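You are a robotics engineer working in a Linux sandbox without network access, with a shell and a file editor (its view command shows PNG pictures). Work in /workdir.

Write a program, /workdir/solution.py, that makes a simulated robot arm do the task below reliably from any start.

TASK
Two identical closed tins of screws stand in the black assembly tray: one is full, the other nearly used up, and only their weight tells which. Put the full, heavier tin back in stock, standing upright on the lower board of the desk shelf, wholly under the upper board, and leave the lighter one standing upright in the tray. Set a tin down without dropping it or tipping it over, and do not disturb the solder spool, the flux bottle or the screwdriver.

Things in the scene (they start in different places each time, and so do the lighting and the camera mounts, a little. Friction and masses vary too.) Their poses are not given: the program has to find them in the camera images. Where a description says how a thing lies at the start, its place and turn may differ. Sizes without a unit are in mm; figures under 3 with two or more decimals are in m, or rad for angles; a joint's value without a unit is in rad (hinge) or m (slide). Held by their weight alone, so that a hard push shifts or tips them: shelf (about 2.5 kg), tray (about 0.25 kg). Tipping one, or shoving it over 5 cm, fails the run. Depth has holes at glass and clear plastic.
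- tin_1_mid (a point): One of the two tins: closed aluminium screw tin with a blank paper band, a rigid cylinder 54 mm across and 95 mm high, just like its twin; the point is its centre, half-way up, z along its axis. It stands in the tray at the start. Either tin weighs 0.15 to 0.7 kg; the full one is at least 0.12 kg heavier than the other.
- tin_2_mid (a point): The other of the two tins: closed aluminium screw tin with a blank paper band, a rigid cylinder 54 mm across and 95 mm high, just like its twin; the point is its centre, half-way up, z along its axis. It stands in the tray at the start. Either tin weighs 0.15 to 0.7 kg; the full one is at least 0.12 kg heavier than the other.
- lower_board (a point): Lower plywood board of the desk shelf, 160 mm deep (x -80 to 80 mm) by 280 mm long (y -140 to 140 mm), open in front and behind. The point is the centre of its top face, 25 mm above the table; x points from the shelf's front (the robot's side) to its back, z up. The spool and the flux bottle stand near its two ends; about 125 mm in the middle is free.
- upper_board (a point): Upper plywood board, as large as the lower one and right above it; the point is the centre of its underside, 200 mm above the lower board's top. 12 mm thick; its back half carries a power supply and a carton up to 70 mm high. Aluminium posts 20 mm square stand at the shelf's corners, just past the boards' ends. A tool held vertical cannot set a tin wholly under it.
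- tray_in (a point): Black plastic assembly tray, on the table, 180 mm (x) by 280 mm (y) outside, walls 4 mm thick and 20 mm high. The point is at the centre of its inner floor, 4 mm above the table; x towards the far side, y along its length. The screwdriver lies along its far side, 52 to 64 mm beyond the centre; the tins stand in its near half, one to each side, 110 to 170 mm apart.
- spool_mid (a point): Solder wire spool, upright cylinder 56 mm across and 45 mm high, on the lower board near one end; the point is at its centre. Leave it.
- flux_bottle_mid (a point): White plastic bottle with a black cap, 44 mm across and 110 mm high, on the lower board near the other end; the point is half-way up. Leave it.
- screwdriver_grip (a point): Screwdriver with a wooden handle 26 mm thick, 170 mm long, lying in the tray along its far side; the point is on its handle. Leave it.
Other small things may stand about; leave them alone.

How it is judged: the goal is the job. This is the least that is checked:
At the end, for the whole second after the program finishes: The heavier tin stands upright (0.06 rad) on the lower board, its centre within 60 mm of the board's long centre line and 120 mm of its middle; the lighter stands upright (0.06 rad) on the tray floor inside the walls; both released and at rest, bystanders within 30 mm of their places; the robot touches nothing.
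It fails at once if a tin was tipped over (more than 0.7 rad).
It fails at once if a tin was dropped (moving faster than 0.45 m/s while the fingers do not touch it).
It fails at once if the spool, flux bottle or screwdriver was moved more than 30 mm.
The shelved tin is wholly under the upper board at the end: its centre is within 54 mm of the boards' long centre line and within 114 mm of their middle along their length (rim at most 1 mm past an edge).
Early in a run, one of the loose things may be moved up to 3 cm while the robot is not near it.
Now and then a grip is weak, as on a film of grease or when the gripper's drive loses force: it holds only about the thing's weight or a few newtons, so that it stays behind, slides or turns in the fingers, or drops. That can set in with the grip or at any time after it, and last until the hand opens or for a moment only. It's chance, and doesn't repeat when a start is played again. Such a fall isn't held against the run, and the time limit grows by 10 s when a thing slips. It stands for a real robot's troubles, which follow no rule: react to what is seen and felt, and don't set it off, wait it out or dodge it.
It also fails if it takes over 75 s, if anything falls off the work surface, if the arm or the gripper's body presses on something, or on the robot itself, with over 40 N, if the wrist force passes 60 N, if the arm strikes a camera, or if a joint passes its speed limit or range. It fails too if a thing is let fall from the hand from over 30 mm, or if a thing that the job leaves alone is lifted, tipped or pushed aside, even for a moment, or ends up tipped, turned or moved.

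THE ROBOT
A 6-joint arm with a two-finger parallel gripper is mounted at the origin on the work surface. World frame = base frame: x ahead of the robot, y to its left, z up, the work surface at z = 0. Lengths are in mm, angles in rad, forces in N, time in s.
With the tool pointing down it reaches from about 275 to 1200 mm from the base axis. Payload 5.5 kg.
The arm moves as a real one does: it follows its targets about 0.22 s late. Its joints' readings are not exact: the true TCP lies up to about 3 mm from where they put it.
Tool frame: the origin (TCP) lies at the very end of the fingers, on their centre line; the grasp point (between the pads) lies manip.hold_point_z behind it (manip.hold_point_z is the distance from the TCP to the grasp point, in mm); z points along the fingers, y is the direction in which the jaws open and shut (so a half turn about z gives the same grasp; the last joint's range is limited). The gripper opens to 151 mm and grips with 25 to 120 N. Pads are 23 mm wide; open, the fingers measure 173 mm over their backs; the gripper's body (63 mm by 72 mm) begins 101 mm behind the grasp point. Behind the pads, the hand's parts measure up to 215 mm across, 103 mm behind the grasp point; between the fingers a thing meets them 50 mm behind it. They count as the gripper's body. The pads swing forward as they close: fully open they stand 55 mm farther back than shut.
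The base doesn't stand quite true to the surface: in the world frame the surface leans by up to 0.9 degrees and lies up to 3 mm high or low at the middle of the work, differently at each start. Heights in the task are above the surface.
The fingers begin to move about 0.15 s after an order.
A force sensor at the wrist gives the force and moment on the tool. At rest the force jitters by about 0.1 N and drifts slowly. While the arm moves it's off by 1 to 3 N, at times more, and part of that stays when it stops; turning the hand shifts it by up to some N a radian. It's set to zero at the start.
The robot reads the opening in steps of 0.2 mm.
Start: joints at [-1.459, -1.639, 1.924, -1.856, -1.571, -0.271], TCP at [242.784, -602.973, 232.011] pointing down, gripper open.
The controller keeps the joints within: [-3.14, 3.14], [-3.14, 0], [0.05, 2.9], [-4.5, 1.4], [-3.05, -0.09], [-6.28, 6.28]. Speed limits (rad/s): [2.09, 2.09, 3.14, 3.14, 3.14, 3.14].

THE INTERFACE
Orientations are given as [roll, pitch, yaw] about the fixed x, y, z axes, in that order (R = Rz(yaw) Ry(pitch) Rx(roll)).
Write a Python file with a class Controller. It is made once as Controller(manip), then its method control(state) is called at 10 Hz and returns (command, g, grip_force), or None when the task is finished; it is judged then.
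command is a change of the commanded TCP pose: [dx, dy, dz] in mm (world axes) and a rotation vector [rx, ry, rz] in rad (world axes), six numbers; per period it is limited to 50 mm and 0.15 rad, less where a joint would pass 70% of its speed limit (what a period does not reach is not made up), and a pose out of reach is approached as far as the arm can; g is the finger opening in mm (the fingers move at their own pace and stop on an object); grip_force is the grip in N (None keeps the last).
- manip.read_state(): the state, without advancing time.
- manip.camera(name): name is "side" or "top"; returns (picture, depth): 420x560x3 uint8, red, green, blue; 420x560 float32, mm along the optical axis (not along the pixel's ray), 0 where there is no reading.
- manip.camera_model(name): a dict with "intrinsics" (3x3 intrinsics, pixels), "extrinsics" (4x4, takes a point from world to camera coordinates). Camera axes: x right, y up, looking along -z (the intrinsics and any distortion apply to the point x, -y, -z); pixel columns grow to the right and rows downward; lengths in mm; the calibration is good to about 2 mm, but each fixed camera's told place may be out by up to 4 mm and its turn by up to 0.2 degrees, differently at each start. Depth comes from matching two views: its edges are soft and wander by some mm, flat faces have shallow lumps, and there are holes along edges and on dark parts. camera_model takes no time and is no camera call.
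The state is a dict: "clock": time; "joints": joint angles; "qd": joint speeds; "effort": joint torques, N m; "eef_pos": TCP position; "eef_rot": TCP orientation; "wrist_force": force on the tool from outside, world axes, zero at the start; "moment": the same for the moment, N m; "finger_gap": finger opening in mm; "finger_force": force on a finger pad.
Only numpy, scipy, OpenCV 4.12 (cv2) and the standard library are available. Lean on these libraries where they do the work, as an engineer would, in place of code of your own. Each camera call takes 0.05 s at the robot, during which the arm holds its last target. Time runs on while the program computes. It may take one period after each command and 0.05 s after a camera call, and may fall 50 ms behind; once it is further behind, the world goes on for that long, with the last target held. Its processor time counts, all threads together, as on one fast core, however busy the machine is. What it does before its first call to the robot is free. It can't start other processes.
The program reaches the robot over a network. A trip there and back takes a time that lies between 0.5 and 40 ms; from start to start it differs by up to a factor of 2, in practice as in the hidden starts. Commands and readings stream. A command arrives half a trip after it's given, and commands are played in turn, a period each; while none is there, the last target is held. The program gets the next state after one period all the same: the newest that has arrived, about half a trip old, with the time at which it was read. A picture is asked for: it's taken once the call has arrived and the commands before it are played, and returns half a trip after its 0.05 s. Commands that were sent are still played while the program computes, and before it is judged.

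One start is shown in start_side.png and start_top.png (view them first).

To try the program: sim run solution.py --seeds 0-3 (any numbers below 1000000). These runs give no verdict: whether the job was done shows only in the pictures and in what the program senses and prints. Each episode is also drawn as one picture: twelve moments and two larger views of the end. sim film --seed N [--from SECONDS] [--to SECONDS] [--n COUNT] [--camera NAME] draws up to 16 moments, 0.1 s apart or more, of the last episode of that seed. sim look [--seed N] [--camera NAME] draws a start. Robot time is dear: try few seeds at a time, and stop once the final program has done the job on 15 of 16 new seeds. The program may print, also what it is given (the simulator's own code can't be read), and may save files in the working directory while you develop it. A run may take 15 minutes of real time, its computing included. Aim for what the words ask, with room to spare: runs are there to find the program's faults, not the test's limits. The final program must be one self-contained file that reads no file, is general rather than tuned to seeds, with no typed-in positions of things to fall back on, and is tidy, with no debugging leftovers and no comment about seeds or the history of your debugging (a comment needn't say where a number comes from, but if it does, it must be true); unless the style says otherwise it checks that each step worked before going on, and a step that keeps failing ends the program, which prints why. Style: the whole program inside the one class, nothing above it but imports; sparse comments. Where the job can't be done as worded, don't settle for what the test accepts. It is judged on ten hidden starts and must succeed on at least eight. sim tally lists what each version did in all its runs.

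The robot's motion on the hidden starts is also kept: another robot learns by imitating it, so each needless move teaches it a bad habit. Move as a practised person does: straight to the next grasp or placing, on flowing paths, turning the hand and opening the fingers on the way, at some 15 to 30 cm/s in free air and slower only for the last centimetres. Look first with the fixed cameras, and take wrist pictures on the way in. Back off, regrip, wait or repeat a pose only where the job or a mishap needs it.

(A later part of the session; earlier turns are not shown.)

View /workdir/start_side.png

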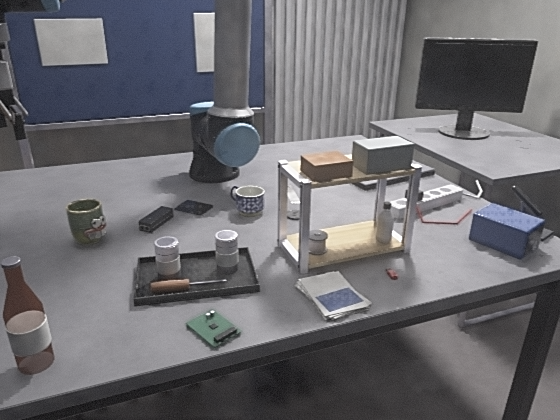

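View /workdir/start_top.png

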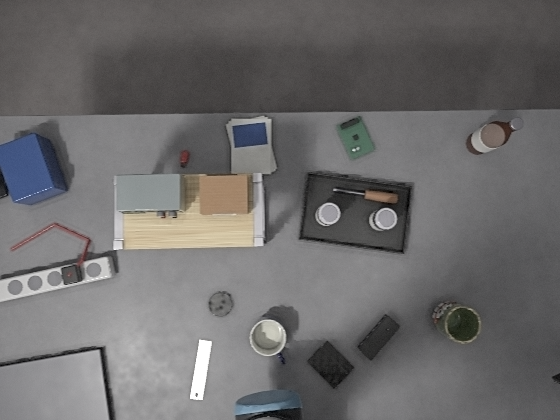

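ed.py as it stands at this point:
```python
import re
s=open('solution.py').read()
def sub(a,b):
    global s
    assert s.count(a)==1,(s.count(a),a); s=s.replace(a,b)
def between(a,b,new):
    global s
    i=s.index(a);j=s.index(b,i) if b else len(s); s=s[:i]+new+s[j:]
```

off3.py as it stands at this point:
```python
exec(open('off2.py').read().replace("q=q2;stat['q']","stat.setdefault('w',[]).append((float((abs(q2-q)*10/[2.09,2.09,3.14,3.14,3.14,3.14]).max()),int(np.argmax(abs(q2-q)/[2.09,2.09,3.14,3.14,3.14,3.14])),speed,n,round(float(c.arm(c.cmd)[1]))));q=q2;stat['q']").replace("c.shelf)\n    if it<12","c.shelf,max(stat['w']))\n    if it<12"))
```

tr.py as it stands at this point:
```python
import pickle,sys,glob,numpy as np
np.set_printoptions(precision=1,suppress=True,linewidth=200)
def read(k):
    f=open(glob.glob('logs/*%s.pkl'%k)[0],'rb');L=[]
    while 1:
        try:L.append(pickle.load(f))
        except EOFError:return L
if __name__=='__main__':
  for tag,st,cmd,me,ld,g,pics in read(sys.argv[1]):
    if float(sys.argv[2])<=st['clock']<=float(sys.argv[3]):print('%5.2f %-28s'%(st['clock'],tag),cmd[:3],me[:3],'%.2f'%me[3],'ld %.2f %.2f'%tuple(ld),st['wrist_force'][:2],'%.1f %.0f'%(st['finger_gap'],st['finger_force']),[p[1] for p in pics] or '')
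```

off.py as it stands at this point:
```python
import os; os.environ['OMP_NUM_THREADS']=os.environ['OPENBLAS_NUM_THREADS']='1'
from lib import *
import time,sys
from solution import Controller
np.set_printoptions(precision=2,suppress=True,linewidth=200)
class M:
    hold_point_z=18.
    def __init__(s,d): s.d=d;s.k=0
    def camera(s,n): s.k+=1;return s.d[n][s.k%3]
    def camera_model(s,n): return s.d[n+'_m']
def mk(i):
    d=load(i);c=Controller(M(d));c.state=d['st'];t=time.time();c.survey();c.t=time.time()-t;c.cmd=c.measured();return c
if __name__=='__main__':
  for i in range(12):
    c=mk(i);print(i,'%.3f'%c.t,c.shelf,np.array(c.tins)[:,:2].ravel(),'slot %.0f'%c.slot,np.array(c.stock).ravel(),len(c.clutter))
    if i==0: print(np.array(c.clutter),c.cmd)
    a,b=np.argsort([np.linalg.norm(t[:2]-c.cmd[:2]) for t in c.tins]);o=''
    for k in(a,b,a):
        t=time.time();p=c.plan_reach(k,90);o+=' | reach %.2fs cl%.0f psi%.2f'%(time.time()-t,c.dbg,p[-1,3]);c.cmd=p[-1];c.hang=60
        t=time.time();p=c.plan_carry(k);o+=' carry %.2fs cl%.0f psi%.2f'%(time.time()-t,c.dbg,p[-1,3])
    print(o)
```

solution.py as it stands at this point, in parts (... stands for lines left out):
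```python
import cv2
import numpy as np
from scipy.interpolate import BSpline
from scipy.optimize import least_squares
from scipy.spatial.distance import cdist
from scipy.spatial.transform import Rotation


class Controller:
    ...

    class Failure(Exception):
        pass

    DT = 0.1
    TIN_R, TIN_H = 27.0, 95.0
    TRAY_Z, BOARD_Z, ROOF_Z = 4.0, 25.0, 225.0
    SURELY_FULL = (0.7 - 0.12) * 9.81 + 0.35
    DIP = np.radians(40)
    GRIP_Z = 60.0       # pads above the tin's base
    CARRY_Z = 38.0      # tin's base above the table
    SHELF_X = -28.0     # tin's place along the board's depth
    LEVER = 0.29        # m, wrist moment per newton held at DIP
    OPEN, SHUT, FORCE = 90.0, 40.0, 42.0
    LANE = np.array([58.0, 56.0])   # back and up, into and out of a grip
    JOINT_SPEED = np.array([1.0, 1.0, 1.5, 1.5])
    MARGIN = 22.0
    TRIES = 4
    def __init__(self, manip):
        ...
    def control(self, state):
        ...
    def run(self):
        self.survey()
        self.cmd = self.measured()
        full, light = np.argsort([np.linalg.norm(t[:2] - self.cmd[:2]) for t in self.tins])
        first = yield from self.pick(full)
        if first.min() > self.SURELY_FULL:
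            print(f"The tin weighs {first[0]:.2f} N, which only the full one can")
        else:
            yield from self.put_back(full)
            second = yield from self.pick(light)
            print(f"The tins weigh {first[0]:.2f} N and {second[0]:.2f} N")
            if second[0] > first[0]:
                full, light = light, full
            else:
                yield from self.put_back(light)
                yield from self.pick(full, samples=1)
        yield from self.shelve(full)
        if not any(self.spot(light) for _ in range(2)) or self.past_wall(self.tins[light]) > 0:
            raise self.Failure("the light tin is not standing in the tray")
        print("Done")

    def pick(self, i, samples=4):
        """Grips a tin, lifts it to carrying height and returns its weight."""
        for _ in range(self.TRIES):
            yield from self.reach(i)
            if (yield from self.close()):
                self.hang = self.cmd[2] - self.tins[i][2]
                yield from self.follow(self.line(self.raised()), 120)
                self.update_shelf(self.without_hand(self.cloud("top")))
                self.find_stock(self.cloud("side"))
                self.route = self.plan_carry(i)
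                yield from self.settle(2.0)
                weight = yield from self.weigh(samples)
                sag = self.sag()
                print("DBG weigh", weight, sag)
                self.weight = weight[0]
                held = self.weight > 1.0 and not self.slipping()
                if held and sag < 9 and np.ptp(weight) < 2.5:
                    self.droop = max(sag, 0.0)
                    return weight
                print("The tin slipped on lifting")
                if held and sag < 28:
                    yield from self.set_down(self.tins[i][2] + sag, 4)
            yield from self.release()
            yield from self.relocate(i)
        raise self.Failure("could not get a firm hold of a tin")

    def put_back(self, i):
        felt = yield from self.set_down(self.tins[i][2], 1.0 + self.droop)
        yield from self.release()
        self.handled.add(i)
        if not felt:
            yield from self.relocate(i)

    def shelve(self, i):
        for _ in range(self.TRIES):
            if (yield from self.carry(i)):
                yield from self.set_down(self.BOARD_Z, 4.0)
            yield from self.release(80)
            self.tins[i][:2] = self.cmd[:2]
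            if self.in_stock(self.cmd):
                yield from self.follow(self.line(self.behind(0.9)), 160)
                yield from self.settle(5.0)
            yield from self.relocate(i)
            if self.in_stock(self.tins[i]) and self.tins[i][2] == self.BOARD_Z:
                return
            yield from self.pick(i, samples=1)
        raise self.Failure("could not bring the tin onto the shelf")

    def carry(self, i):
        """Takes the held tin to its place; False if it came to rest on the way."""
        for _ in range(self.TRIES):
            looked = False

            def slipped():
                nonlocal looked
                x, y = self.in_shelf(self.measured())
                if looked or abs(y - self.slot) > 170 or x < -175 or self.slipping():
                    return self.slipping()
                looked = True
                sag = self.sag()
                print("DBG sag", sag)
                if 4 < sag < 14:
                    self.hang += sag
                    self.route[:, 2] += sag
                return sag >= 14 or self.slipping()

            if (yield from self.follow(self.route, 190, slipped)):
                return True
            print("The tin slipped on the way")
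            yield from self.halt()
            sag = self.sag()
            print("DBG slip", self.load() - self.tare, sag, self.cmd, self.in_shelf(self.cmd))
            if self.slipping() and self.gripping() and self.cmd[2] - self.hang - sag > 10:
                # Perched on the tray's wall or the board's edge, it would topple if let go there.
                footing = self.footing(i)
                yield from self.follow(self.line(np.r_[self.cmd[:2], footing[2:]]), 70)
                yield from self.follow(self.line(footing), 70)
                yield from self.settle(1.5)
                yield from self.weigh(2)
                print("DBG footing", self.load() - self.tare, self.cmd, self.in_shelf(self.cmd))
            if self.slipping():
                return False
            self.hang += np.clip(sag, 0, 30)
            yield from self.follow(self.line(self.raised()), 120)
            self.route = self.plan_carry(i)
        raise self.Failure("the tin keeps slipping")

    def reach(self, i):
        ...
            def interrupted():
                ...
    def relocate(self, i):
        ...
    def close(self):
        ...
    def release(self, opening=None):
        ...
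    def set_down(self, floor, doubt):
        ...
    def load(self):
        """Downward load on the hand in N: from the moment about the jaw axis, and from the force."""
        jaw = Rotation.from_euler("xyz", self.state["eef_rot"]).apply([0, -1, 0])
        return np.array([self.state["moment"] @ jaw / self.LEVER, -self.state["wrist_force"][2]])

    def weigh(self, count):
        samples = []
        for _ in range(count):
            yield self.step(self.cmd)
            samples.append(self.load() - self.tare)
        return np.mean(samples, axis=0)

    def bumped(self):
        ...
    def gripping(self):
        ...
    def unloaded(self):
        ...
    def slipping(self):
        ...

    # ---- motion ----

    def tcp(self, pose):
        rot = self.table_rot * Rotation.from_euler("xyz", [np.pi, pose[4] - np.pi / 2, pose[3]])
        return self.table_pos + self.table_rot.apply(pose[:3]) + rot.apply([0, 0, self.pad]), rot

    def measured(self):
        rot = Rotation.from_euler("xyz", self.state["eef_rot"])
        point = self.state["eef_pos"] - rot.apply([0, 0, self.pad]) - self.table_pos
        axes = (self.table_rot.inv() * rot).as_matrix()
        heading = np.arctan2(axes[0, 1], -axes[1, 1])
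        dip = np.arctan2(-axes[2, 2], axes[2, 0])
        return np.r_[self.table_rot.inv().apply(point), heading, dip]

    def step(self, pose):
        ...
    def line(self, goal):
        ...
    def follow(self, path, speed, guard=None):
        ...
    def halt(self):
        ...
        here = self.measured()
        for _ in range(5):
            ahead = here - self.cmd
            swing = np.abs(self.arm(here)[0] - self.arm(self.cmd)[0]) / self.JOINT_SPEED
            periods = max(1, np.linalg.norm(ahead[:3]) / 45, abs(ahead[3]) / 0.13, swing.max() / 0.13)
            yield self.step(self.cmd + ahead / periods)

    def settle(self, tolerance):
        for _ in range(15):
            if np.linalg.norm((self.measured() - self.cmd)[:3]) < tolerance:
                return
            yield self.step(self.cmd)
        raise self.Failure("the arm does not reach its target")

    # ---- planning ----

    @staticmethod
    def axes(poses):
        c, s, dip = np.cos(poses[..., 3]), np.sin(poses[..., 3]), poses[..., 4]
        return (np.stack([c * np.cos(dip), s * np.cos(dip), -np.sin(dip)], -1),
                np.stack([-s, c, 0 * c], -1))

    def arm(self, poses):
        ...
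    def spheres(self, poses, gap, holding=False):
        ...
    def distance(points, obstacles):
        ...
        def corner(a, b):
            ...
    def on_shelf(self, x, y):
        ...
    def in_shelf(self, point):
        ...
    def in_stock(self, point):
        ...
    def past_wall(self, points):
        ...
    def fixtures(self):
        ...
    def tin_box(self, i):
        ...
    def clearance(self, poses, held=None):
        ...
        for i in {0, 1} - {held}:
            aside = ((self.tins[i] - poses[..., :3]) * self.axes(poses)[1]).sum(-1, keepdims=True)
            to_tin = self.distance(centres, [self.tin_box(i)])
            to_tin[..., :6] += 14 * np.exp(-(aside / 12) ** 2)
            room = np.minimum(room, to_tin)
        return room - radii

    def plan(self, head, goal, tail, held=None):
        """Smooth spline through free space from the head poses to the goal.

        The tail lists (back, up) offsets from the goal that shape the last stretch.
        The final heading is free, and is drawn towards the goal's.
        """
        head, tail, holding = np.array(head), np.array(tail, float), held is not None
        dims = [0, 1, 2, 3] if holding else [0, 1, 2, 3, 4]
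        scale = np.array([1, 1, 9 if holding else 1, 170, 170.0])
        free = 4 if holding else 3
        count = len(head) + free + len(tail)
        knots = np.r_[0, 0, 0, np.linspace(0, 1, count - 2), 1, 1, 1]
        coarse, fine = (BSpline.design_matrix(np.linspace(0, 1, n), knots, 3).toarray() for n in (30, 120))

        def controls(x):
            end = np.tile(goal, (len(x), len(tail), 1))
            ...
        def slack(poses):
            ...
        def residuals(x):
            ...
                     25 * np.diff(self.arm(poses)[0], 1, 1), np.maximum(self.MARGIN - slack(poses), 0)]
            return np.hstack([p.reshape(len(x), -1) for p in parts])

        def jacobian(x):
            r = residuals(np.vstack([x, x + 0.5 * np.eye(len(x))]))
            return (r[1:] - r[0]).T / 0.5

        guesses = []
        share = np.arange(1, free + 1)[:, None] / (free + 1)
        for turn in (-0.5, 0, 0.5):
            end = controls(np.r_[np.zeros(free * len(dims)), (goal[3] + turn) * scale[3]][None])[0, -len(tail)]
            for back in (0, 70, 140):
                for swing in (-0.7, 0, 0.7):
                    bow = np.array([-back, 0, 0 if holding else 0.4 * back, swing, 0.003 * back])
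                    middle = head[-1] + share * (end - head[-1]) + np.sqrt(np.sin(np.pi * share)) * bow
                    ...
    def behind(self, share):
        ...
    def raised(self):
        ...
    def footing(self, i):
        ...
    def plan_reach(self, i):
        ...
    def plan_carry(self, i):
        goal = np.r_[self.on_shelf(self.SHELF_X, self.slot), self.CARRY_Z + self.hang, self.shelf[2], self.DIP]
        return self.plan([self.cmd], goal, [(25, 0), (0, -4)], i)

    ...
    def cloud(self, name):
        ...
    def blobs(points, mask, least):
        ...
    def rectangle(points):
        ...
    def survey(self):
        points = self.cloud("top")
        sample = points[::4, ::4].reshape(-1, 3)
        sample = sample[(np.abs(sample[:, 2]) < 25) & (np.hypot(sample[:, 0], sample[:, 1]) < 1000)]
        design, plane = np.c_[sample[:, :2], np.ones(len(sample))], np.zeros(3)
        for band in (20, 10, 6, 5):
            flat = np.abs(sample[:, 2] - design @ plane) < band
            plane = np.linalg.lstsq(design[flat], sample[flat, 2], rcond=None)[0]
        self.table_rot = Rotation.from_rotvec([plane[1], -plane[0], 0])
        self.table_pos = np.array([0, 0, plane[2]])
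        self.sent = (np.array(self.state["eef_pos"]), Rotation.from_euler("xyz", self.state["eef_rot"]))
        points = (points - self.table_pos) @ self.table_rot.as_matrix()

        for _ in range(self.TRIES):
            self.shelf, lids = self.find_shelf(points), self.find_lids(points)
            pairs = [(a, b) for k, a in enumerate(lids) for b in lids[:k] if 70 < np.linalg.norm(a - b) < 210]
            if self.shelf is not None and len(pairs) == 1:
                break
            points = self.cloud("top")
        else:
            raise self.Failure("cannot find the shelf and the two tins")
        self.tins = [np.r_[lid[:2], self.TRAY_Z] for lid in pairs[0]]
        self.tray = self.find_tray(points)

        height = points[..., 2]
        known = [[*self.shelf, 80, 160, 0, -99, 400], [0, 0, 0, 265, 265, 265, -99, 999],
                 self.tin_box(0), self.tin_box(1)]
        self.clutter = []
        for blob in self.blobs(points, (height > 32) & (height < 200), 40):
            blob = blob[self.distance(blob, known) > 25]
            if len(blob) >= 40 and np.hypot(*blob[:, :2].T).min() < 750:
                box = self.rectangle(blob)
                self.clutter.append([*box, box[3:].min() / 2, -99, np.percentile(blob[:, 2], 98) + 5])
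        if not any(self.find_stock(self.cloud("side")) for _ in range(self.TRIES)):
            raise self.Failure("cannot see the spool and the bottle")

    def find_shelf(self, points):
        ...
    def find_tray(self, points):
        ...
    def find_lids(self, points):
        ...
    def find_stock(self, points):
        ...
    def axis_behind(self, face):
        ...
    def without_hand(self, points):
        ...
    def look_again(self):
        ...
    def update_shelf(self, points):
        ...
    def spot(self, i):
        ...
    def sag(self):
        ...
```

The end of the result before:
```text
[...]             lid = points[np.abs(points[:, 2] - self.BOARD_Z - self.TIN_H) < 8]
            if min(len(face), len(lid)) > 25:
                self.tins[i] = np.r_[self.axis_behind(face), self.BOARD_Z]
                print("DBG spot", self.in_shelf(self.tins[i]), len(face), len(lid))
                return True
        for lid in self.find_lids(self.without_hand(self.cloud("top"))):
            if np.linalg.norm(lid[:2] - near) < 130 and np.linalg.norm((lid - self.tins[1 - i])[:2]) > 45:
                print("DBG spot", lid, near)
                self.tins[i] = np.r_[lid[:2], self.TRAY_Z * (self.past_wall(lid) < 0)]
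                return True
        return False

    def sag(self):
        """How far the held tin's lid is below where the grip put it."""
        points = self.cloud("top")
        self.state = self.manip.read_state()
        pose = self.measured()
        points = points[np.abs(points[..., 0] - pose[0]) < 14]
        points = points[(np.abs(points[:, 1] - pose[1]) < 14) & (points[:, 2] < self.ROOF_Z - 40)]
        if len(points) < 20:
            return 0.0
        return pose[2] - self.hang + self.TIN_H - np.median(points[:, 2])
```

```bash
cd /workdir; cat > e.py <<'E'
from ed import *
import ed
between('        full, light = np.argsort','    def put_back(','''        held = int(np.argmin([np.linalg.norm(tin[:2] - self.cmd[:2]) for tin in self.tins]))
        weights = {}
        for _ in range(self.TRIES):
            weights[held] = yield from self.pick(held, 1 if held in weights else 3)
            print(f"Tin {held} weighs {weights[held][0]:.2f} N")
            other = weights.get(1 - held, [np.inf])
            if weights[held].min() > self.SURELY_FULL or weights[held][0] > other[0] + self.CLEARLY_MORE:
                break
            yield from self.put_back(held)
            held = 1 - held
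        else:
            raise self.Failure("cannot tell the tins apart by weight")
        yield from self.shelve(held)
        light = 1 - held
        if not any(self.spot(light) for _ in range(2)) or self.past_wall(self.tins[light]) > 0:
            raise self.Failure("the light tin is not standing in the tray")
        print(f"Done: tin {held} is on the shelf")

    def pick(self, i, samples):
        """Grips a tin, lifts it to carrying height and returns its weight."""
        for _ in range(self.TRIES):
            yield from self.reach(i)
            if (yield from self.close()):
                self.hang = self.cmd[2] - self.tins[i][2]
                yield from self.follow(self.line(self.raised()), 120)
                self.update_shelf(self.without_hand(self.cloud("top")))
                self.find_stock(self.cloud("side"))
                yield from self.settle(2.0)
                weight = yield from self.weigh(samples)
                self.weight, self.droop = weight[0], max(self.sag(), 0.0)
                print("DBG weigh", weight, self.droop)
                if self.weight > 1.0 and self.droop < 9 and not self.slipping():
                    return weight
                print("The tin slipped on lifting")
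                self.weight = (self.load() - self.tare)[0]
                if self.weight > 1.0 and self.droop < 28:
                    yield from self.set_down(self.tins[i][2] + self.droop, 4.0)
            yield from self.release()
            yield from self.relocate(i)
        raise self.Failure("could not get a firm hold of a tin")

''')
sub("    SURELY_FULL = (0.7 - 0.12) * 9.81 + 0.35\n","    SURELY_FULL = (0.7 - 0.12) * 9.81 + 0.35    # N, more than the lighter tin can weigh\n    CLEARLY_MORE = 0.12 * 9.81 / 2\n")
sub("self.pick(i, samples=1)","self.pick(i, 1)")
sub("np.mean(samples, axis=0)","np.median(samples, axis=0)")
sub('''            looked = False

            def slipped''','''            route, looked = self.plan_carry(i), False

            def slipped''')
sub("self.route[:, 2] += sag","route[:, 2] += sag");sub("if 4 < sag < 14","if 5 < sag < 14")
sub("self.follow(self.route, 190","self.follow(route, 190")
sub("            self.route = self.plan_carry(i)\n","")
sub("def plan(self, head, goal, tail, held=None):","def plan(self, head, goal, tail, held=None, climb_costs=(1,)):")
sub('''        scale = np.array([1, 1, 9 if holding else 1, 170, 170.0])
''','''        scale = np.array([1, 1, 1, 170, 170.0])
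''')
between("        guesses = []\n","        self.dbg",'''        def guesses():
            starts = []
            share = np.arange(1, free + 1)[:, None] / (free + 1)
            for turn, back, swing in product((-0.5, 0, 0.5), (0, 70, 140), (-0.7, 0, 0.7)):
                heading = (goal[3] + turn) * scale[3]
                end = controls(np.r_[np.zeros(free * len(dims)), heading][None])[0, -len(tail)]
                bow = np.array([-back, 0, 0 if holding else 0.4 * back, swing, 0.003 * back])
                middle = head[-1] + share * (end - head[-1]) + np.sqrt(np.sin(np.pi * share)) * bow
                starts.append(np.r_[(middle * scale)[:, dims].ravel(), heading])
            starts = np.array(starts)
            return starts[np.argsort((residuals(starts) ** 2).sum(1))[:4]]

        best, best_slack = None, -np.inf
        for scale[2] in climb_costs:
            for x in guesses():
                x = least_squares(lambda v: residuals(v[None])[0], x, jacobian, method="lm",
                                  x_scale=1.0, ftol=5e-3, max_nfev=20).x
                path = fine @ controls(x[None])[0]
                room = slack(path).min(1)
                if room.min() > min(11, room[0] - 4):
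                    self.dbg = room.min()
                    return path
                if room.min() > best_slack:
                    best, best_slack = path, room.min()
''')
sub("        for scale[2] in climb_costs:\n","        for cost in climb_costs:\n            scale[2] = cost\n")
sub("        The final heading is free, and is drawn towards the goal's.\n","        The final heading is free, and is drawn towards the goal's. Each of climb_costs\n        is tried in turn as the weight on changes of height.\n")
sub("[(25, 0), (0, -4)], i)","[(25, 0), (0, -4)], i, climb_costs=(9, 2.5))")
sub("import cv2\n","from itertools import product\n\nimport cv2\n")
between("    def settle(","    # ---- planning",'''    def settle(self, tolerance):
        for tick in range(20):
            if np.linalg.norm((self.measured() - self.cmd)[:3]) < tolerance:
                return
            if tick == 9 and not self.bumped():
                self.sent = self.tcp(self.measured())   # a clipped command is not made up by the arm
            yield self.step(self.cmd)
        raise self.Failure("the arm does not reach its target")

''')
sub('''        self.sent = (np.array(self.state["eef_pos"]), Rotation.from_euler("xyz", self.state["eef_rot"]))
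''','')
sub('''        self.cmd = self.measured()
''','''        self.cmd = self.measured()
        self.sent = self.tcp(self.cmd)
''')
open('solution.py','w').write(ed.s)
E
python3 e.py; sed -i 's/c.cmd=c.measured();return c/c.cmd=c.measured();c.sent=c.tcp(c.cmd);return c/' off.py; python3 off3.py 0 200 | cut -c1-120| tail -60
python3 - <<'E'
from off import *
from scipy.spatial.transform import Rotation as Ro
for i in range(12):
    c=mk(i);print((c.sent[0]-c.state['eef_pos']).round(2),np.round((c.sent[1]*Ro.from_euler('xyz',c.state['eef_rot']).inv()).magnitude(),4))
E
```

```text
3 cl [21.03 11.18] T [4.2, 2, 3.9] v0.50 q3 2.81 cpu 0.23 [ 593.2  -178.61    0.14] (0.5036385952141795, 5, 180, 8, 325)
16 cl [20.64 20.64 17.34] T [3.1, 2.1, 55, 3.5] v0.39 q3 2.80 cpu 0.77 [586.76 187.59  -0.1 ] (0.385940436188208, 4, 180
20 cl [22.   22.   21.04 16.25] T [2.9, 2.3, 2.3, 54, 4.1] v0.46 q3 2.81 cpu 0.62 [588.59 244.37  -0.15] (0.464471591733
32 cl [12.14 21.85 21.79 13.86] T [4.2, 2.0, 2.1, 1, 3.2] v0.42 q3 2.81 cpu 0.08 [ 589.59 -196.9    -0.02] (0.4231023245
48 cl [13.48 16.56] T [4.3, 55, 3.9] v0.48 q3 2.81 cpu 0.45 [ 581.79 -191.41    0.09] (0.48303275817135444, 3, 180, 13, 
68 cl [22.   21.83 22.01 16.68] T [2.8, 2.4, 2.4, 56, 3.6] v0.40 q3 2.80 cpu 0.63 [582.06 183.23  -0.06] (0.396730031780
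82 cl [15.43 19.09 15.51] T [4.2, 2.1, 57, 4.0] v0.48 q3 2.80 cpu 0.59 [ 599.34 -147.33    0.16] (0.4829982740114899, 3,
96 cl [22.   12.46] T [2.9, 1, 4.5] v0.49 q3 2.82 cpu 0.29 [601.25 146.49  -0.07] (0.4907068446757366, 5, 180, 34, 323)
98 cl [ 9.76 21.9  22.01 13.26] T [4.3, 2.1, 2.1, 1, 2.9] v0.49 q3 2.83 cpu 0.29 [ 589.78 -138.31   -0.1 ] (0.4930053008
101 FAIL found no clear path 0.9775028228759766 [ 583.53 -166.21    0.16] [673.9  179.36   4.   633.48 306.71   4.  ]
103 cl [ 5.43  5.43 18.58] T [4.0, 2.1, 1, 2.9] v0.50 q3 2.81 cpu 0.24 [ 586.78 -163.95   -0.14] (0.5008648983594145, 3,
112 cl [22.   21.14 14.92] T [3.1, 2.4, 58, 3.6] v0.46 q3 2.81 cpu 0.91 [600.02 176.39  -0.15] (0.45732402742456113, 5, 
114 cl [22.   12.25] T [3.0, 2, 3.5] v0.50 q3 2.82 cpu 0.07 [641.2  206.99  -0.02] (0.4956534884335714, 3, 180, 26, 320)
127 cl [21.12 15.82 16.43] T [4.1, 2.8, 1, 3.9] v0.61 q3 2.81 cpu 0.13 [ 703.76 -263.      0.03] (0.6126357258543936, 5,
128 cl [22.   21.64 22.01 16.35] T [2.7, 2.4, 2.4, 48, 4.2] v0.38 q3 2.80 cpu 0.46 [583.83 258.36  -0.1 ] (0.37532178140
131 cl [20.2  20.2  20.16 11.6 ] T [2.8, 2.2, 2.2, 2, 4.5] v0.48 q3 2.82 cpu 0.08 [591.15 260.98  -0.11] (0.475667729597
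135 cl [18.82 12.32] T [2.7, 1, 4.2] v0.47 q3 2.80 cpu 0.10 [631.59 200.    -0.09] (0.4749540674434339, 3, 180, 31, 312)
141 cl [22.    9.16] T [2.7, 16, 4.2] v0.36 q3 2.80 cpu 0.79 [585.09 243.39  -0.02] (0.3586632468654626, 0, 180, 10, 313
143 cl [ 9.8  15.39 19.93 19.65] T [4.3, 2.0, 2.0, 1, 3.0] v0.44 q3 2.81 cpu 0.22 [ 613.62 -147.58   -0.11] (0.437222330
144 cl [14.91 15.6 ] T [4.1, 59, 3.9] v0.49 q3 2.81 cpu 0.86 [ 584.02 -163.29    0.07] (0.49060508787924095, 3, 180, 12,
153 cl [22.   9.7] T [2.8, 2, 3.8] v0.34 q3 2.80 cpu 0.87 [585.13 163.1   -0.01] (0.33542174952237164, 0, 180, 12, 321)
158 cl [22.   20.68 21.5  11.66] T [2.8, 2.5, 2.5, 2, 3.9] v0.47 q3 2.83 cpu 0.17 [602.81 202.76  -0.1 ] (0.473479262312
187 cl [22.   21.68 12.24] T [3.0, 2.4, 1, 3.0] v0.48 q3 2.81 cpu 0.11 [628.14 200.38  -0.14] (0.4840932130450883, 3, 18
191 cl [12.2  22.01 22.01 16.43] T [4.2, 2.0, 2.0, 47, 3.8] v0.51 q3 2.82 cpu 0.61 [ 590.95 -187.88    0.14] (0.51109781
1 [-1.51 -2.47  1.94 -3.89 -2.28 -2.28] [ 0.57 -1.24  2.84 -1.29 -0.68  0.83]
[0.09 0.04 0.  ] 0.0045
[0.19 0.08 0.  ] 0.0099
[0.28 0.11 0.  ] 0.0144
[-0.22 -0.09  0.  ] 0.0113
[-0.2  -0.08  0.  ] 0.0102
[-0.19 -0.08  0.  ] 0.0097
[0.26 0.1  0.  ] 0.0131
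[0.1  0.04 0.  ] 0.0052
[-0.1  -0.04  0.  ] 0.005
[-0.2  -0.08  0.  ] 0.0103
[-0.13 -0.05  0.  ] 0.0067
[0.04 0.01 0.  ] 0.0018
```

```bash
cd /workdir; cat > e.py <<'E'
from ed import *
import ed
sub("self.sent = self.tcp(self.cmd)","self.sent = self.actual()");sub("self.sent = self.tcp(self.measured())","self.sent = self.actual()")
sub('''    def measured(self):
        rot = Rotation.from_euler("xyz", self.state["eef_rot"])
        point = self.state["eef_pos"] - rot''','''    def actual(self):
        return np.array(self.state["eef_pos"]), Rotation.from_euler("xyz", self.state["eef_rot"])

    def measured(self):
        pos, rot = self.actual()
        point = pos - rot''')
sub('jaw = Rotation.from_euler("xyz", self.state["eef_rot"]).apply','jaw = self.actual()[1].apply')
sub("0 if holding else 0.4 * back","back / (1.5 + scale[2])")
open('solution.py','w').write(ed.s)
E
python3 e.py; sed -i 's/c.sent=c.tcp(c.cmd)/c.sent=c.actual()/' off.py; python3 off3.py 0 200 | grep -E "FAIL|^[0-9]+ \["; python3 off3.py 5 300 | grep -E "FAIL|^[0-9]+ \["
cat > mv.txt <<'E'

_D = Controller
class Controller(_D):
    def survey(s):
        super().survey()
        n = len(open('/workdir/cnt').read()); open('/workdir/cnt', 'a').write('x')
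        a = int(s.tins[0][1] > s.tins[1][1]); print('FAKE', n)
        s.true = s.tins[a].copy()
        s.tins[a][:2] += [(20, -20), (-10, 27), (28, 0)][n % 3]
        if n % 3 == 2: s.shelf[:2] += (20, 15)
E
: > cnt; cat solution.py wrap.txt mv.txt > inj.py; sim run inj.py --seeds 16-18
```

```text
0 [-1.52 -2.47  1.94 -3.89 -2.26 -2.32] [ 0.52 -1.24  2.84 -1.26 -0.68  0.77]
0 [-1.62 -2.49  1.94 -3.9  -2.32 -2.31] [ 0.56 -1.24  2.84 -1.26 -0.68  0.92]
seed 16: ran (23.29 s)
  peaks (forces smoothed over 0.04 s; joint_speed as a share of its limit): {'wrist_N': 12.44, 'joint_speed': 0.46}
  printed:
    LOG /workdir/logs/1799219879_13025.pkl
    FAKE 0
    DBG look 27.67639699758735
    DBG look 0.520996361981028
    Something has moved
    DBG look 1.8204743954519036
    DBG look 1.807299874978576
    DBG weigh [5.15921232 5.04764303] 0.5754739008656884
    Tin 1 weighs 5.16 N
    DBG touch 0.5450444772170187
    DBG look 7.869310764493462
    DBG look 1.2478819983092024
    DBG weigh [3.13818363 3.1745295 ] 0.0
    Tin 0 weighs 3.14 N
    DBG touch 0.5914595263182179
    DBG weigh [4.80771261 4.75405958] 4.687213673912879
    Tin 1 weighs 4.81 N
    DBG sag 3.959577636035931
    DBG touch 4.212633721404913
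    DBG spot [-32.84936978  -1.7926629 ] 257 136
    DBG spot [560.27844 303.00732  98.92999] [558.64476901 311.41263687]
    Done: tin 1 is on the shelf
seed 17: ran (17.53 s)
  peaks (forces smoothed over 0.04 s; joint_speed as a share of its limit): {'wrist_N': 10.99, 'joint_speed': 0.46}
  printed:
    LOG /workdir/logs/1799219879_13024.pkl
    FAKE 1
    DBG look 0.4426215519984059
    DBG look 28.481451007553208
    Something has moved
    DBG look 2.0639239263436515
    DBG look 1.853902117497114
    DBG weigh [3.81501623 3.993644  ] 2.5670061917230953
    Tin 0 weighs 3.82 N
    DBG touch 0.5734915562728844
    DBG look 1.7233898777740302
    DBG look 6.301802525597419
    DBG weigh [5.39714316 4.91987854] 2.424791355324487
    Tin 1 weighs 5.40 N
    DBG sag 2.287653094964469
    DBG touch -0.3359246733026424
    DBG spot [-26.34383581   2.29526515] 248 63
    DBG spot [ 590.45386 -231.00833   98.71112] [ 589.18591309 -238.63612366]
    Done: tin 1 is on the shelf
seed 18: ran (19.44 s)
  peaks (forces smoothed over 0.04 s; joint_speed as a share of its limit): {'wrist_N': 11.03, 'joint_speed': 0.47}
  printed:
    LOG /workdir/logs/1799219879_13027.pkl
    FAKE 2
    DBG shelf moved [-2.03716431e+01 -1.57874756e+01 -7.56883698e-03]
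    DBG look 28.73727103003751
    DBG look 1.1583047008757608
    Something has moved
    DBG look 1.2768991678256414
    DBG look 1.531006514946179
    DBG weigh [3.04539125 2.96965146] 1.7286914486077194
    Tin 1 weighs 3.05 N
    DBG touch 0.47182551490500657
    DBG look 1.3814022354968192
    DBG look 2.272479873550073
    DBG weigh [5.33927176 5.18515735] 1.8043731927411386
    Tin 0 weighs 5.34 N
    DBG sag 2.7993953746954503
    DBG touch 2.0997150776202176
    DBG spot [-29.64936772  14.26780374] 288 117
    DBG spot [596.59204 126.52547  99.07115] [596.27734375 124.82003784]
    Done: tin 0 is on the shelf
seed 16 drawn, picture: /workdir/pics/film_40_16.png
seed 17 drawn, picture: /workdir/pics/film_40_17.png
seed 18 drawn, picture: /workdir/pics/film_40_18.png
3 run
```

```bash
cd /workdir; python3 tr.py 13025 12.5 24 | cut -c1-140
```

View /workdir/pics/film_40_16.png

```text
12.57 put_back/set_down/follow     [558.6 311.4  66.7] [558.6 311.4  87. ] 0.17 ld 3.02 2.66 [0.4 0.1] 52.2 44 
12.68 put_back/set_down/follow     [558.6 311.4  65. ] [558.6 311.4  79.9] 0.17 ld 3.16 3.72 [ 0.7 -0.2] 52.2 44 
12.78 put_back/set_down            [558.6 311.4  64.2] [558.5 311.4  73.4] 0.17 ld 3.39 3.90 [ 0.5 -0.3] 52.2 44 
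12.88 put_back/set_down            [558.6 311.4  63.4] [558.5 311.4  68.9] 0.17 ld 3.36 3.49 [-0.3  0.5] 52.2 44 
12.97 put_back/set_down            [558.6 311.4  62.6] [558.4 311.3  66.2] 0.17 ld 3.22 3.32 [0.4 0.4] 52.2 44 
13.07 put_back/set_down            [558.6 311.4  64.6] [558.4 311.3  64.6] 0.17 ld -0.87 -1.92 [-1.5 -0.7] 52.2 44 
13.18 put_back/release             [558.6 311.4  64.6] [558.9 311.5  64.4] 0.17 ld -6.00 -8.12 [-2.2 -0.8] 52.2 45 
13.28 put_back/release             [558.6 311.4  64.6] [559.  311.5  64.5] 0.17 ld -3.96 -4.38 [-0.1 -0.2] 52.2 45 
13.38 put_back/release             [558.6 311.4  64.6] [558.7 311.4  64.3] 0.17 ld 0.40 0.23 [-0.1  0.2] 58.6 0 
13.47 pick/reach/follow            [556.1 311.   67. ] [558.6 311.4  64.4] 0.17 ld 0.23 -0.03 [0.3 0.3] 74.5 0 
13.57 pick/reach/follow            [551.1 310.1  72. ] [558.6 311.4  64.6] 0.17 ld 0.19 0.05 [0.6 0.1] 89.3 0 
13.68 pick/reach/follow            [541.8 308.5  81.1] [557.6 311.2  65.6] 0.17 ld 0.30 0.48 [0.8 0.4] 90.0 0 
13.78 pick/reach/follow            [529.4 306.4  93.2] [554.7 310.7  68.3] 0.17 ld 0.37 0.68 [1.1 0.4] 90.0 0 
13.88 pick/reach/follow            [518.5 304.4 103.9] [549.3 309.8  73.9] 0.17 ld 0.30 0.73 [1.1 0.2] 90.0 0 
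13.97 pick/reach/follow            [510.5 300.4 112.1] [540.9 308.4  82.5] 0.17 ld 0.21 1.29 [0.4 0. ] 90.0 0 
14.07 pick/reach/follow            [505.  291.4 118.4] [531.  306.6  92.5] 0.17 ld 0.26 -0.01 [0.1 0.3] 90.0 0 
14.18 pick/reach/follow            [501.7 275.1 123.5] [521.5 303.8 102. ] 0.17 ld 0.25 0.57 [0.5 1.2] 90.0 0 
14.28 pick/reach/follow            [500.8 252.7 126.9] [513.8 298.3 110.1] 0.16 ld 0.22 0.35 [-0.2  0.6] 90.0 0 
14.38 pick/reach/follow            [502.5 229.  128.1] [508.  288.2 116.7] 0.13 ld 0.27 -0.02 [-0.1  1.4] 90.0 0 
14.47 pick/reach/follow            [505.9 208.9 127.1] [504.6 272.7 121.8] 0.10 ld 0.33 0.13 [-0.3  1. ] 90.0 0 
14.57 pick/reach/follow            [510.7 192.9 124.1] [503.6 253.2 125.1] 0.05 ld 0.32 0.40 [-0.5  0.3] 90.0 0 
14.68 pick/reach/follow            [517.1 182.  119. ] [504.7 232.9 126.4] 0.01 ld 0.22 -0.02 [ 0.2 -0.1] 90.0 0 
14.78 pick/reach/follow            [525.2 176.8 111.6] [507.5 214.2 125.7] -0.04 ld 0.26 0.76 [ 0.4 -0.1] 90.0 0 
14.88 pick/reach/follow            [535.7 174.7 101.5] [511.9 198.9 122.9] -0.07 ld 0.18 -0.33 [-0.2 -0.2] 90.0 0 
14.97 pick/reach/follow            [547.  173.4  90.6] [518.  188.1 118.1] -0.09 ld 0.17 -0.53 [-0.3 -1.1] 90.0 0 
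15.07 pick/reach/follow            [556.4 172.3  81.3] [526.  181.3 111.1] -0.11 ld 0.22 -0.67 [-0.2 -0.3] 90.0 0 
15.18 pick/reach/follow            [564.1 171.4  73.9] [535.7 177.3 102.3] -0.11 ld 0.22 -0.54 [-0.4  0.1] 90.0 0 
15.28 pick/reach/follow            [569.6 170.7  68.6] [545.4 174.8  92.9] -0.12 ld 0.29 -0.01 [0.6 0.2] 90.0 0 
15.38 pick/reach/follow            [572.2 170.4  66. ] [554.4 173.1  84.1] -0.12 ld 0.26 0.11 [-0.5  0.2] 90.0 0 
15.47 pick/reach/follow            [574.3 170.1  64. ] [561.7 171.9  76.8] -0.12 ld 0.28 0.34 [ 0.9 -0.7] 90.0 0 
15.57 pick/close/settle            [574.3 170.1  64. ] [567.  171.1  71.4] -0.12 ld 0.28 0.46 [0.4 0.2] 90.0 0 
15.68 pick/close/settle            [574.3 170.1  64. ] [570.6 170.6  67.7] -0.12 ld 0.26 0.38 [0.7 0.3] 90.0 0 
15.78 pick/close                   [574.3 170.1  64. ] [572.6 170.3  65.7] -0.12 ld 0.32 0.57 [0.3 0.2] 90.0 0 
15.88 pick/close                   [574.3 170.1  64. ] [573.6 170.2  64.7] -0.12 ld 0.32 0.25 [0.3 0.4] 90.0 0 
15.97 pick/close                   [574.3 170.1  64. ] [574.  170.2  64.3] -0.12 ld 0.25 0.45 [ 0.5 -0. ] 83.7 0 
16.07 pick/close                   [574.3 170.1  64. ] [574.1 170.2  64.1] -0.12 ld 0.24 0.29 [0.5 0. ] 67.8 0 
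16.18 pick/close                   [574.3 170.1  64. ] [574.3 170.1  64.2] -0.12 ld -9.53 -12.24 [-2.5  1.1] 52.2 40 
16.27 pick/follow                  [574.3 170.1  66.4] [574.4 170.1  64.4] -0.12 ld -2.99 -5.16 [-2.1 -0.4] 52.2 44 
16.38 pick/follow                  [574.3 170.1  73.7] [574.4 170.1  64.4] -0.12 ld -1.93 -2.41 [-0.3 -0.3] 52.2 44 
16.48 pick/follow                  [574.3 170.1  84.1] [574.  170.1  64.8] -0.12 ld 5.50 5.50 [0.1 0.3] 52.2 44 
16.57 pick/follow                  [574.3 170.1  91.8] [573.9 170.1  68. ] -0.12 ld 5.33 5.61 [ 0.3 -0.1] 52.2 44 
16.68 pick/follow                  [574.3 170.1  96.4] [574.  170.1  74.4] -0.12 ld 5.02 5.09 [ 0.2 -0.3] 52.2 44 
16.77 pick/follow                  [574.3 170.1  98. ] [574.1 170.2  82.1] -0.12 ld 3.93 3.86 [ 0.9 -0.3] 52.2 44 
16.88 pick/settle                  [574.3 170.1  98. ] [574.1 170.2  88.6] -0.12 ld 4.51 4.24 [ 0.3 -0.1] 52.0 46 ['top', 'side']
17.08 pick/settle                  [574.3 170.1  98. ] [574.  170.2  95.7] -0.12 ld 4.74 4.55 [0.4 0.3] 52.0 46 
17.18 pick/weigh                   [574.3 170.1  98. ] [573.9 170.2  96.7] -0.12 ld 4.75 4.57 [0.1 0.2] 52.0 46 
17.28 shelve/carry/follow          [571.3 166.3  98. ] [573.9 170.1  97.3] -0.12 ld 4.81 4.73 [0.2 0.1] 52.0 46 ['top']
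17.43 shelve/carry/follow          [567.7 161.6  98.1] [573.8 170.   97.3] -0.12 ld 4.76 4.71 [0.5 0.4] 52.0 46 
17.53 shelve/carry/follow          [559.8 151.3  98.1] [572.7 168.5  97.4] -0.12 ld 4.71 4.70 [0.6 0.4] 52.0 46 
17.63 shelve/carry/follow          [549.1 137.1  98.2] [570.3 165.4  97.4] -0.14 ld 4.57 4.79 [1.  0.7] 52.0 46 
17.73 shelve/carry/follow          [538.  122.2  98.3] [565.6 159.2  97.4] -0.16 ld 4.60 5.24 [1.4 1.2] 52.0 46 
17.83 shelve/carry/follow          [527.2 107.1  98.4] [558.4 149.6  97.3] -0.20 ld 4.68 4.33 [1.1 0.7] 52.0 46 
17.93 shelve/carry/follow          [516.6  91.8  98.5] [549.2 137.3  97.2] -0.25 ld 4.83 4.05 [ 0.7 -0.3] 52.0 46 
18.03 shelve/carry/follow          [506.5  76.2  98.6] [539.1 123.5  97.2] -0.30 ld 4.88 4.44 [-0.7  0.7] 52.0 46 
18.13 shelve/carry/follow          [496.9  60.3  98.7] [528.6 108.8  97.2] -0.36 ld 4.96 5.07 [0.9 0. ] 52.0 46 
18.23 shelve/carry/follow          [488.1  43.9  98.8] [518.3  93.7  97.3] -0.42 ld 5.01 5.31 [ 1.3 -0.3] 52.0 46 
18.33 shelve/carry/follow          [480.4  27.   98.9] [508.3  78.1  97.4] -0.48 ld 4.98 3.77 [ 0.6 -0.1] 52.0 46 
18.43 shelve/carry/follow          [473.9   9.6  98.9] [498.9  62.2  97.6] -0.54 ld 5.06 3.67 [0.1 0.8] 52.0 46 
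18.53 shelve/carry/follow          [469.4  -8.4  99. ] [490.2  45.8  97.7] -0.60 ld 5.04 4.76 [-0.2  0.4] 52.0 46 
18.63 shelve/carry/follow          [467.3 -26.9  99.1] [482.6  28.9  97.9] -0.66 ld 5.10 3.98 [1.  0.7] 52.0 46 
18.73 shelve/carry/follow          [468.5 -45.4  99.1] [473.6   1.3  98.3] -0.74 ld 4.85 5.06 [-0.7  0.3] 52.0 46 ['top']
18.89 shelve/carry/follow          [473.2 -63.4  99.1] [470.4 -13.7  98.5] -0.78 ld 5.14 3.87 [-0.7 -0.4] 52.0 46 
18.99 shelve/carry/follow          [481.5 -80.   99.1] [469.3 -28.   98.5] -0.81 ld 5.37 5.62 [-0.4  0.4] 52.0 46 
19.09 shelve/carry/follow          [492.9 -94.6  99. ] [470.8 -43.8  98.5] -0.84 ld 5.27 5.27 [-1.4 -0.1] 52.0 46 
19.19 shelve/carry/follow          [ 506.8 -106.9   98.8] [475.5 -60.1  98.4] -0.85 ld 5.04 4.98 [ 0.1 -0.9] 52.0 46 
19.29 shelve/carry/follow          [ 522.2 -117.4   98.5] [483.2 -75.6  98. ] -0.85 ld 5.01 4.65 [ 0.1 -0.1] 52.0 46 
19.39 shelve/carry/follow          [ 537.7 -126.6   97.8] [493.7 -89.8  97.4] -0.83 ld 4.90 5.28 [0.3 0.4] 52.0 46 
19.49 shelve/carry/follow          [ 550.8 -134.    97. ] [ 506.5 -102.2   96.7] -0.80 ld 4.84 5.01 [-0.5 -0.3] 52.0 46 
19.59 shelve/carry/follow          [ 560.8 -140.    95.9] [ 520.7 -113.2   96.1] -0.76 ld 4.65 5.05 [ 0.6 -0.9] 52.0 46 
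19.69 shelve/carry/follow          [ 567.8 -144.5   95. ] [ 534.7 -122.7   95.7] -0.72 ld 4.61 5.10 [ 0.6 -0.4] 52.0 46 
19.79 shelve/carry/follow          [ 571.6 -147.1   94.3] [ 547.  -130.7   95.4] -0.68 ld 4.50 5.20 [ 0.7 -0.3] 52.0 46 
19.89 shelve/carry/follow          [ 573.3 -148.3   94. ] [ 556.9 -137.2   94.9] -0.66 ld 4.50 4.90 [ 0.2 -0.9] 52.0 46 
19.99 shelve/set_down/follow       [ 573.3 -148.3   92.6] [ 564.  -142.1   94.4] -0.65 ld 4.58 4.99 [ 0.7 -0.5] 52.0 46 
20.09 shelve/set_down/follow       [ 573.3 -148.3   89.9] [ 568.6 -145.2   93.9] -0.64 ld 4.48 4.43 [ 0.5 -0.3] 52.0 46 
20.19 shelve/set_down/follow       [ 573.3 -148.3   89. ] [ 571.  -146.9   93.1] -0.64 ld 4.62 4.82 [0.5 0.1] 52.0 46 
20.29 shelve/set_down              [ 573.3 -148.3   88.2] [ 572.1 -147.6   91.6] -0.64 ld 4.84 4.44 [ 0.2 -0.1] 52.0 46 
20.39 shelve/set_down              [ 573.3 -148.3   87.4] [ 572.5 -147.9   90.1] -0.64 ld 4.91 4.66 [ 0.1 -0.2] 52.0 46 
20.49 shelve/set_down              [ 573.3 -148.3   89.2] [ 572.9 -148.2   89.2] -0.64 ld -0.81 -2.58 [-1.4  1. ] 52.0 46 
20.59 shelve/release               [ 573.3 -148.3   89.2] [ 573.4 -148.4   89. ] -0.64 ld -5.08 -7.88 [-2.8  1.7] 52.0 47 
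20.69 shelve/release               [ 573.3 -148.3   89.2] [ 573.4 -148.5   89. ] -0.64 ld -3.15 -4.97 [-1.8  1. ] 52.0 47 
20.79 shelve/release               [ 573.3 -148.3   89.2] [ 573.3 -148.4   88.9] -0.64 ld 0.22 0.09 [0.  0.1] 58.4 0 
20.89 shelve/follow                [ 571.9 -147.3   90.9] [ 573.2 -148.3   89.1] -0.64 ld 0.08 -0.11 [0.1 0. ] 74.3 0 
20.99 shelve/follow                [ 567.9 -144.3   95.7] [ 573.2 -148.3   89.2] -0.64 ld 0.05 0.07 [ 0.2 -0.2] 80.1 0 
21.09 shelve/follow                [ 561.1 -139.4  103.8] [ 572.6 -147.9   90. ] -0.64 ld 0.05 0.40 [0.5 0.1] 80.1 0 
21.19 shelve/follow                [ 552.7 -133.1  113.9] [ 570.6 -146.4   92.4] -0.64 ld 0.09 0.35 [0.1 0.2] 80.1 0 
21.29 shelve/follow                [ 545.  -127.4  123.2] [ 566.6 -143.5   97.3] -0.64 ld 0.10 0.97 [ 0.4 -0.4] 80.1 0 
21.39 shelve/follow                [ 539.  -123.   130.3] [ 560.7 -139.   104.7] -0.64 ld 0.10 0.23 [-0.2 -1.2] 80.1 0 
21.49 shelve/follow                [ 534.7 -119.9  135.5] [ 553.8 -133.8  113.3] -0.64 ld -0.01 0.26 [-0.6 -0.3] 80.1 0 
21.59 shelve/follow                [ 532.4 -118.1  138.3] [ 547.1 -128.8  121.5] -0.64 ld 0.05 -0.10 [-0.   0.5] 80.1 0 
21.69 shelve/follow                [ 531.3 -117.3  139.6] [ 541.3 -124.5  128.3] -0.64 ld 0.03 -0.86 [-0.4  1. ] 80.1 0 
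21.79 shelve/settle                [ 531.3 -117.3  139.6] [ 537.  -121.3  133.4] -0.64 ld 0.06 -0.71 [0.1 0.5] 80.1 0 
21.89                              [ 531.3 -117.3  139.6] [ 534.1 -119.3  136.6] -0.64 ld 0.03 -0.50 [-0.4  0.6] 80.1 0 ['side', 'top']
```

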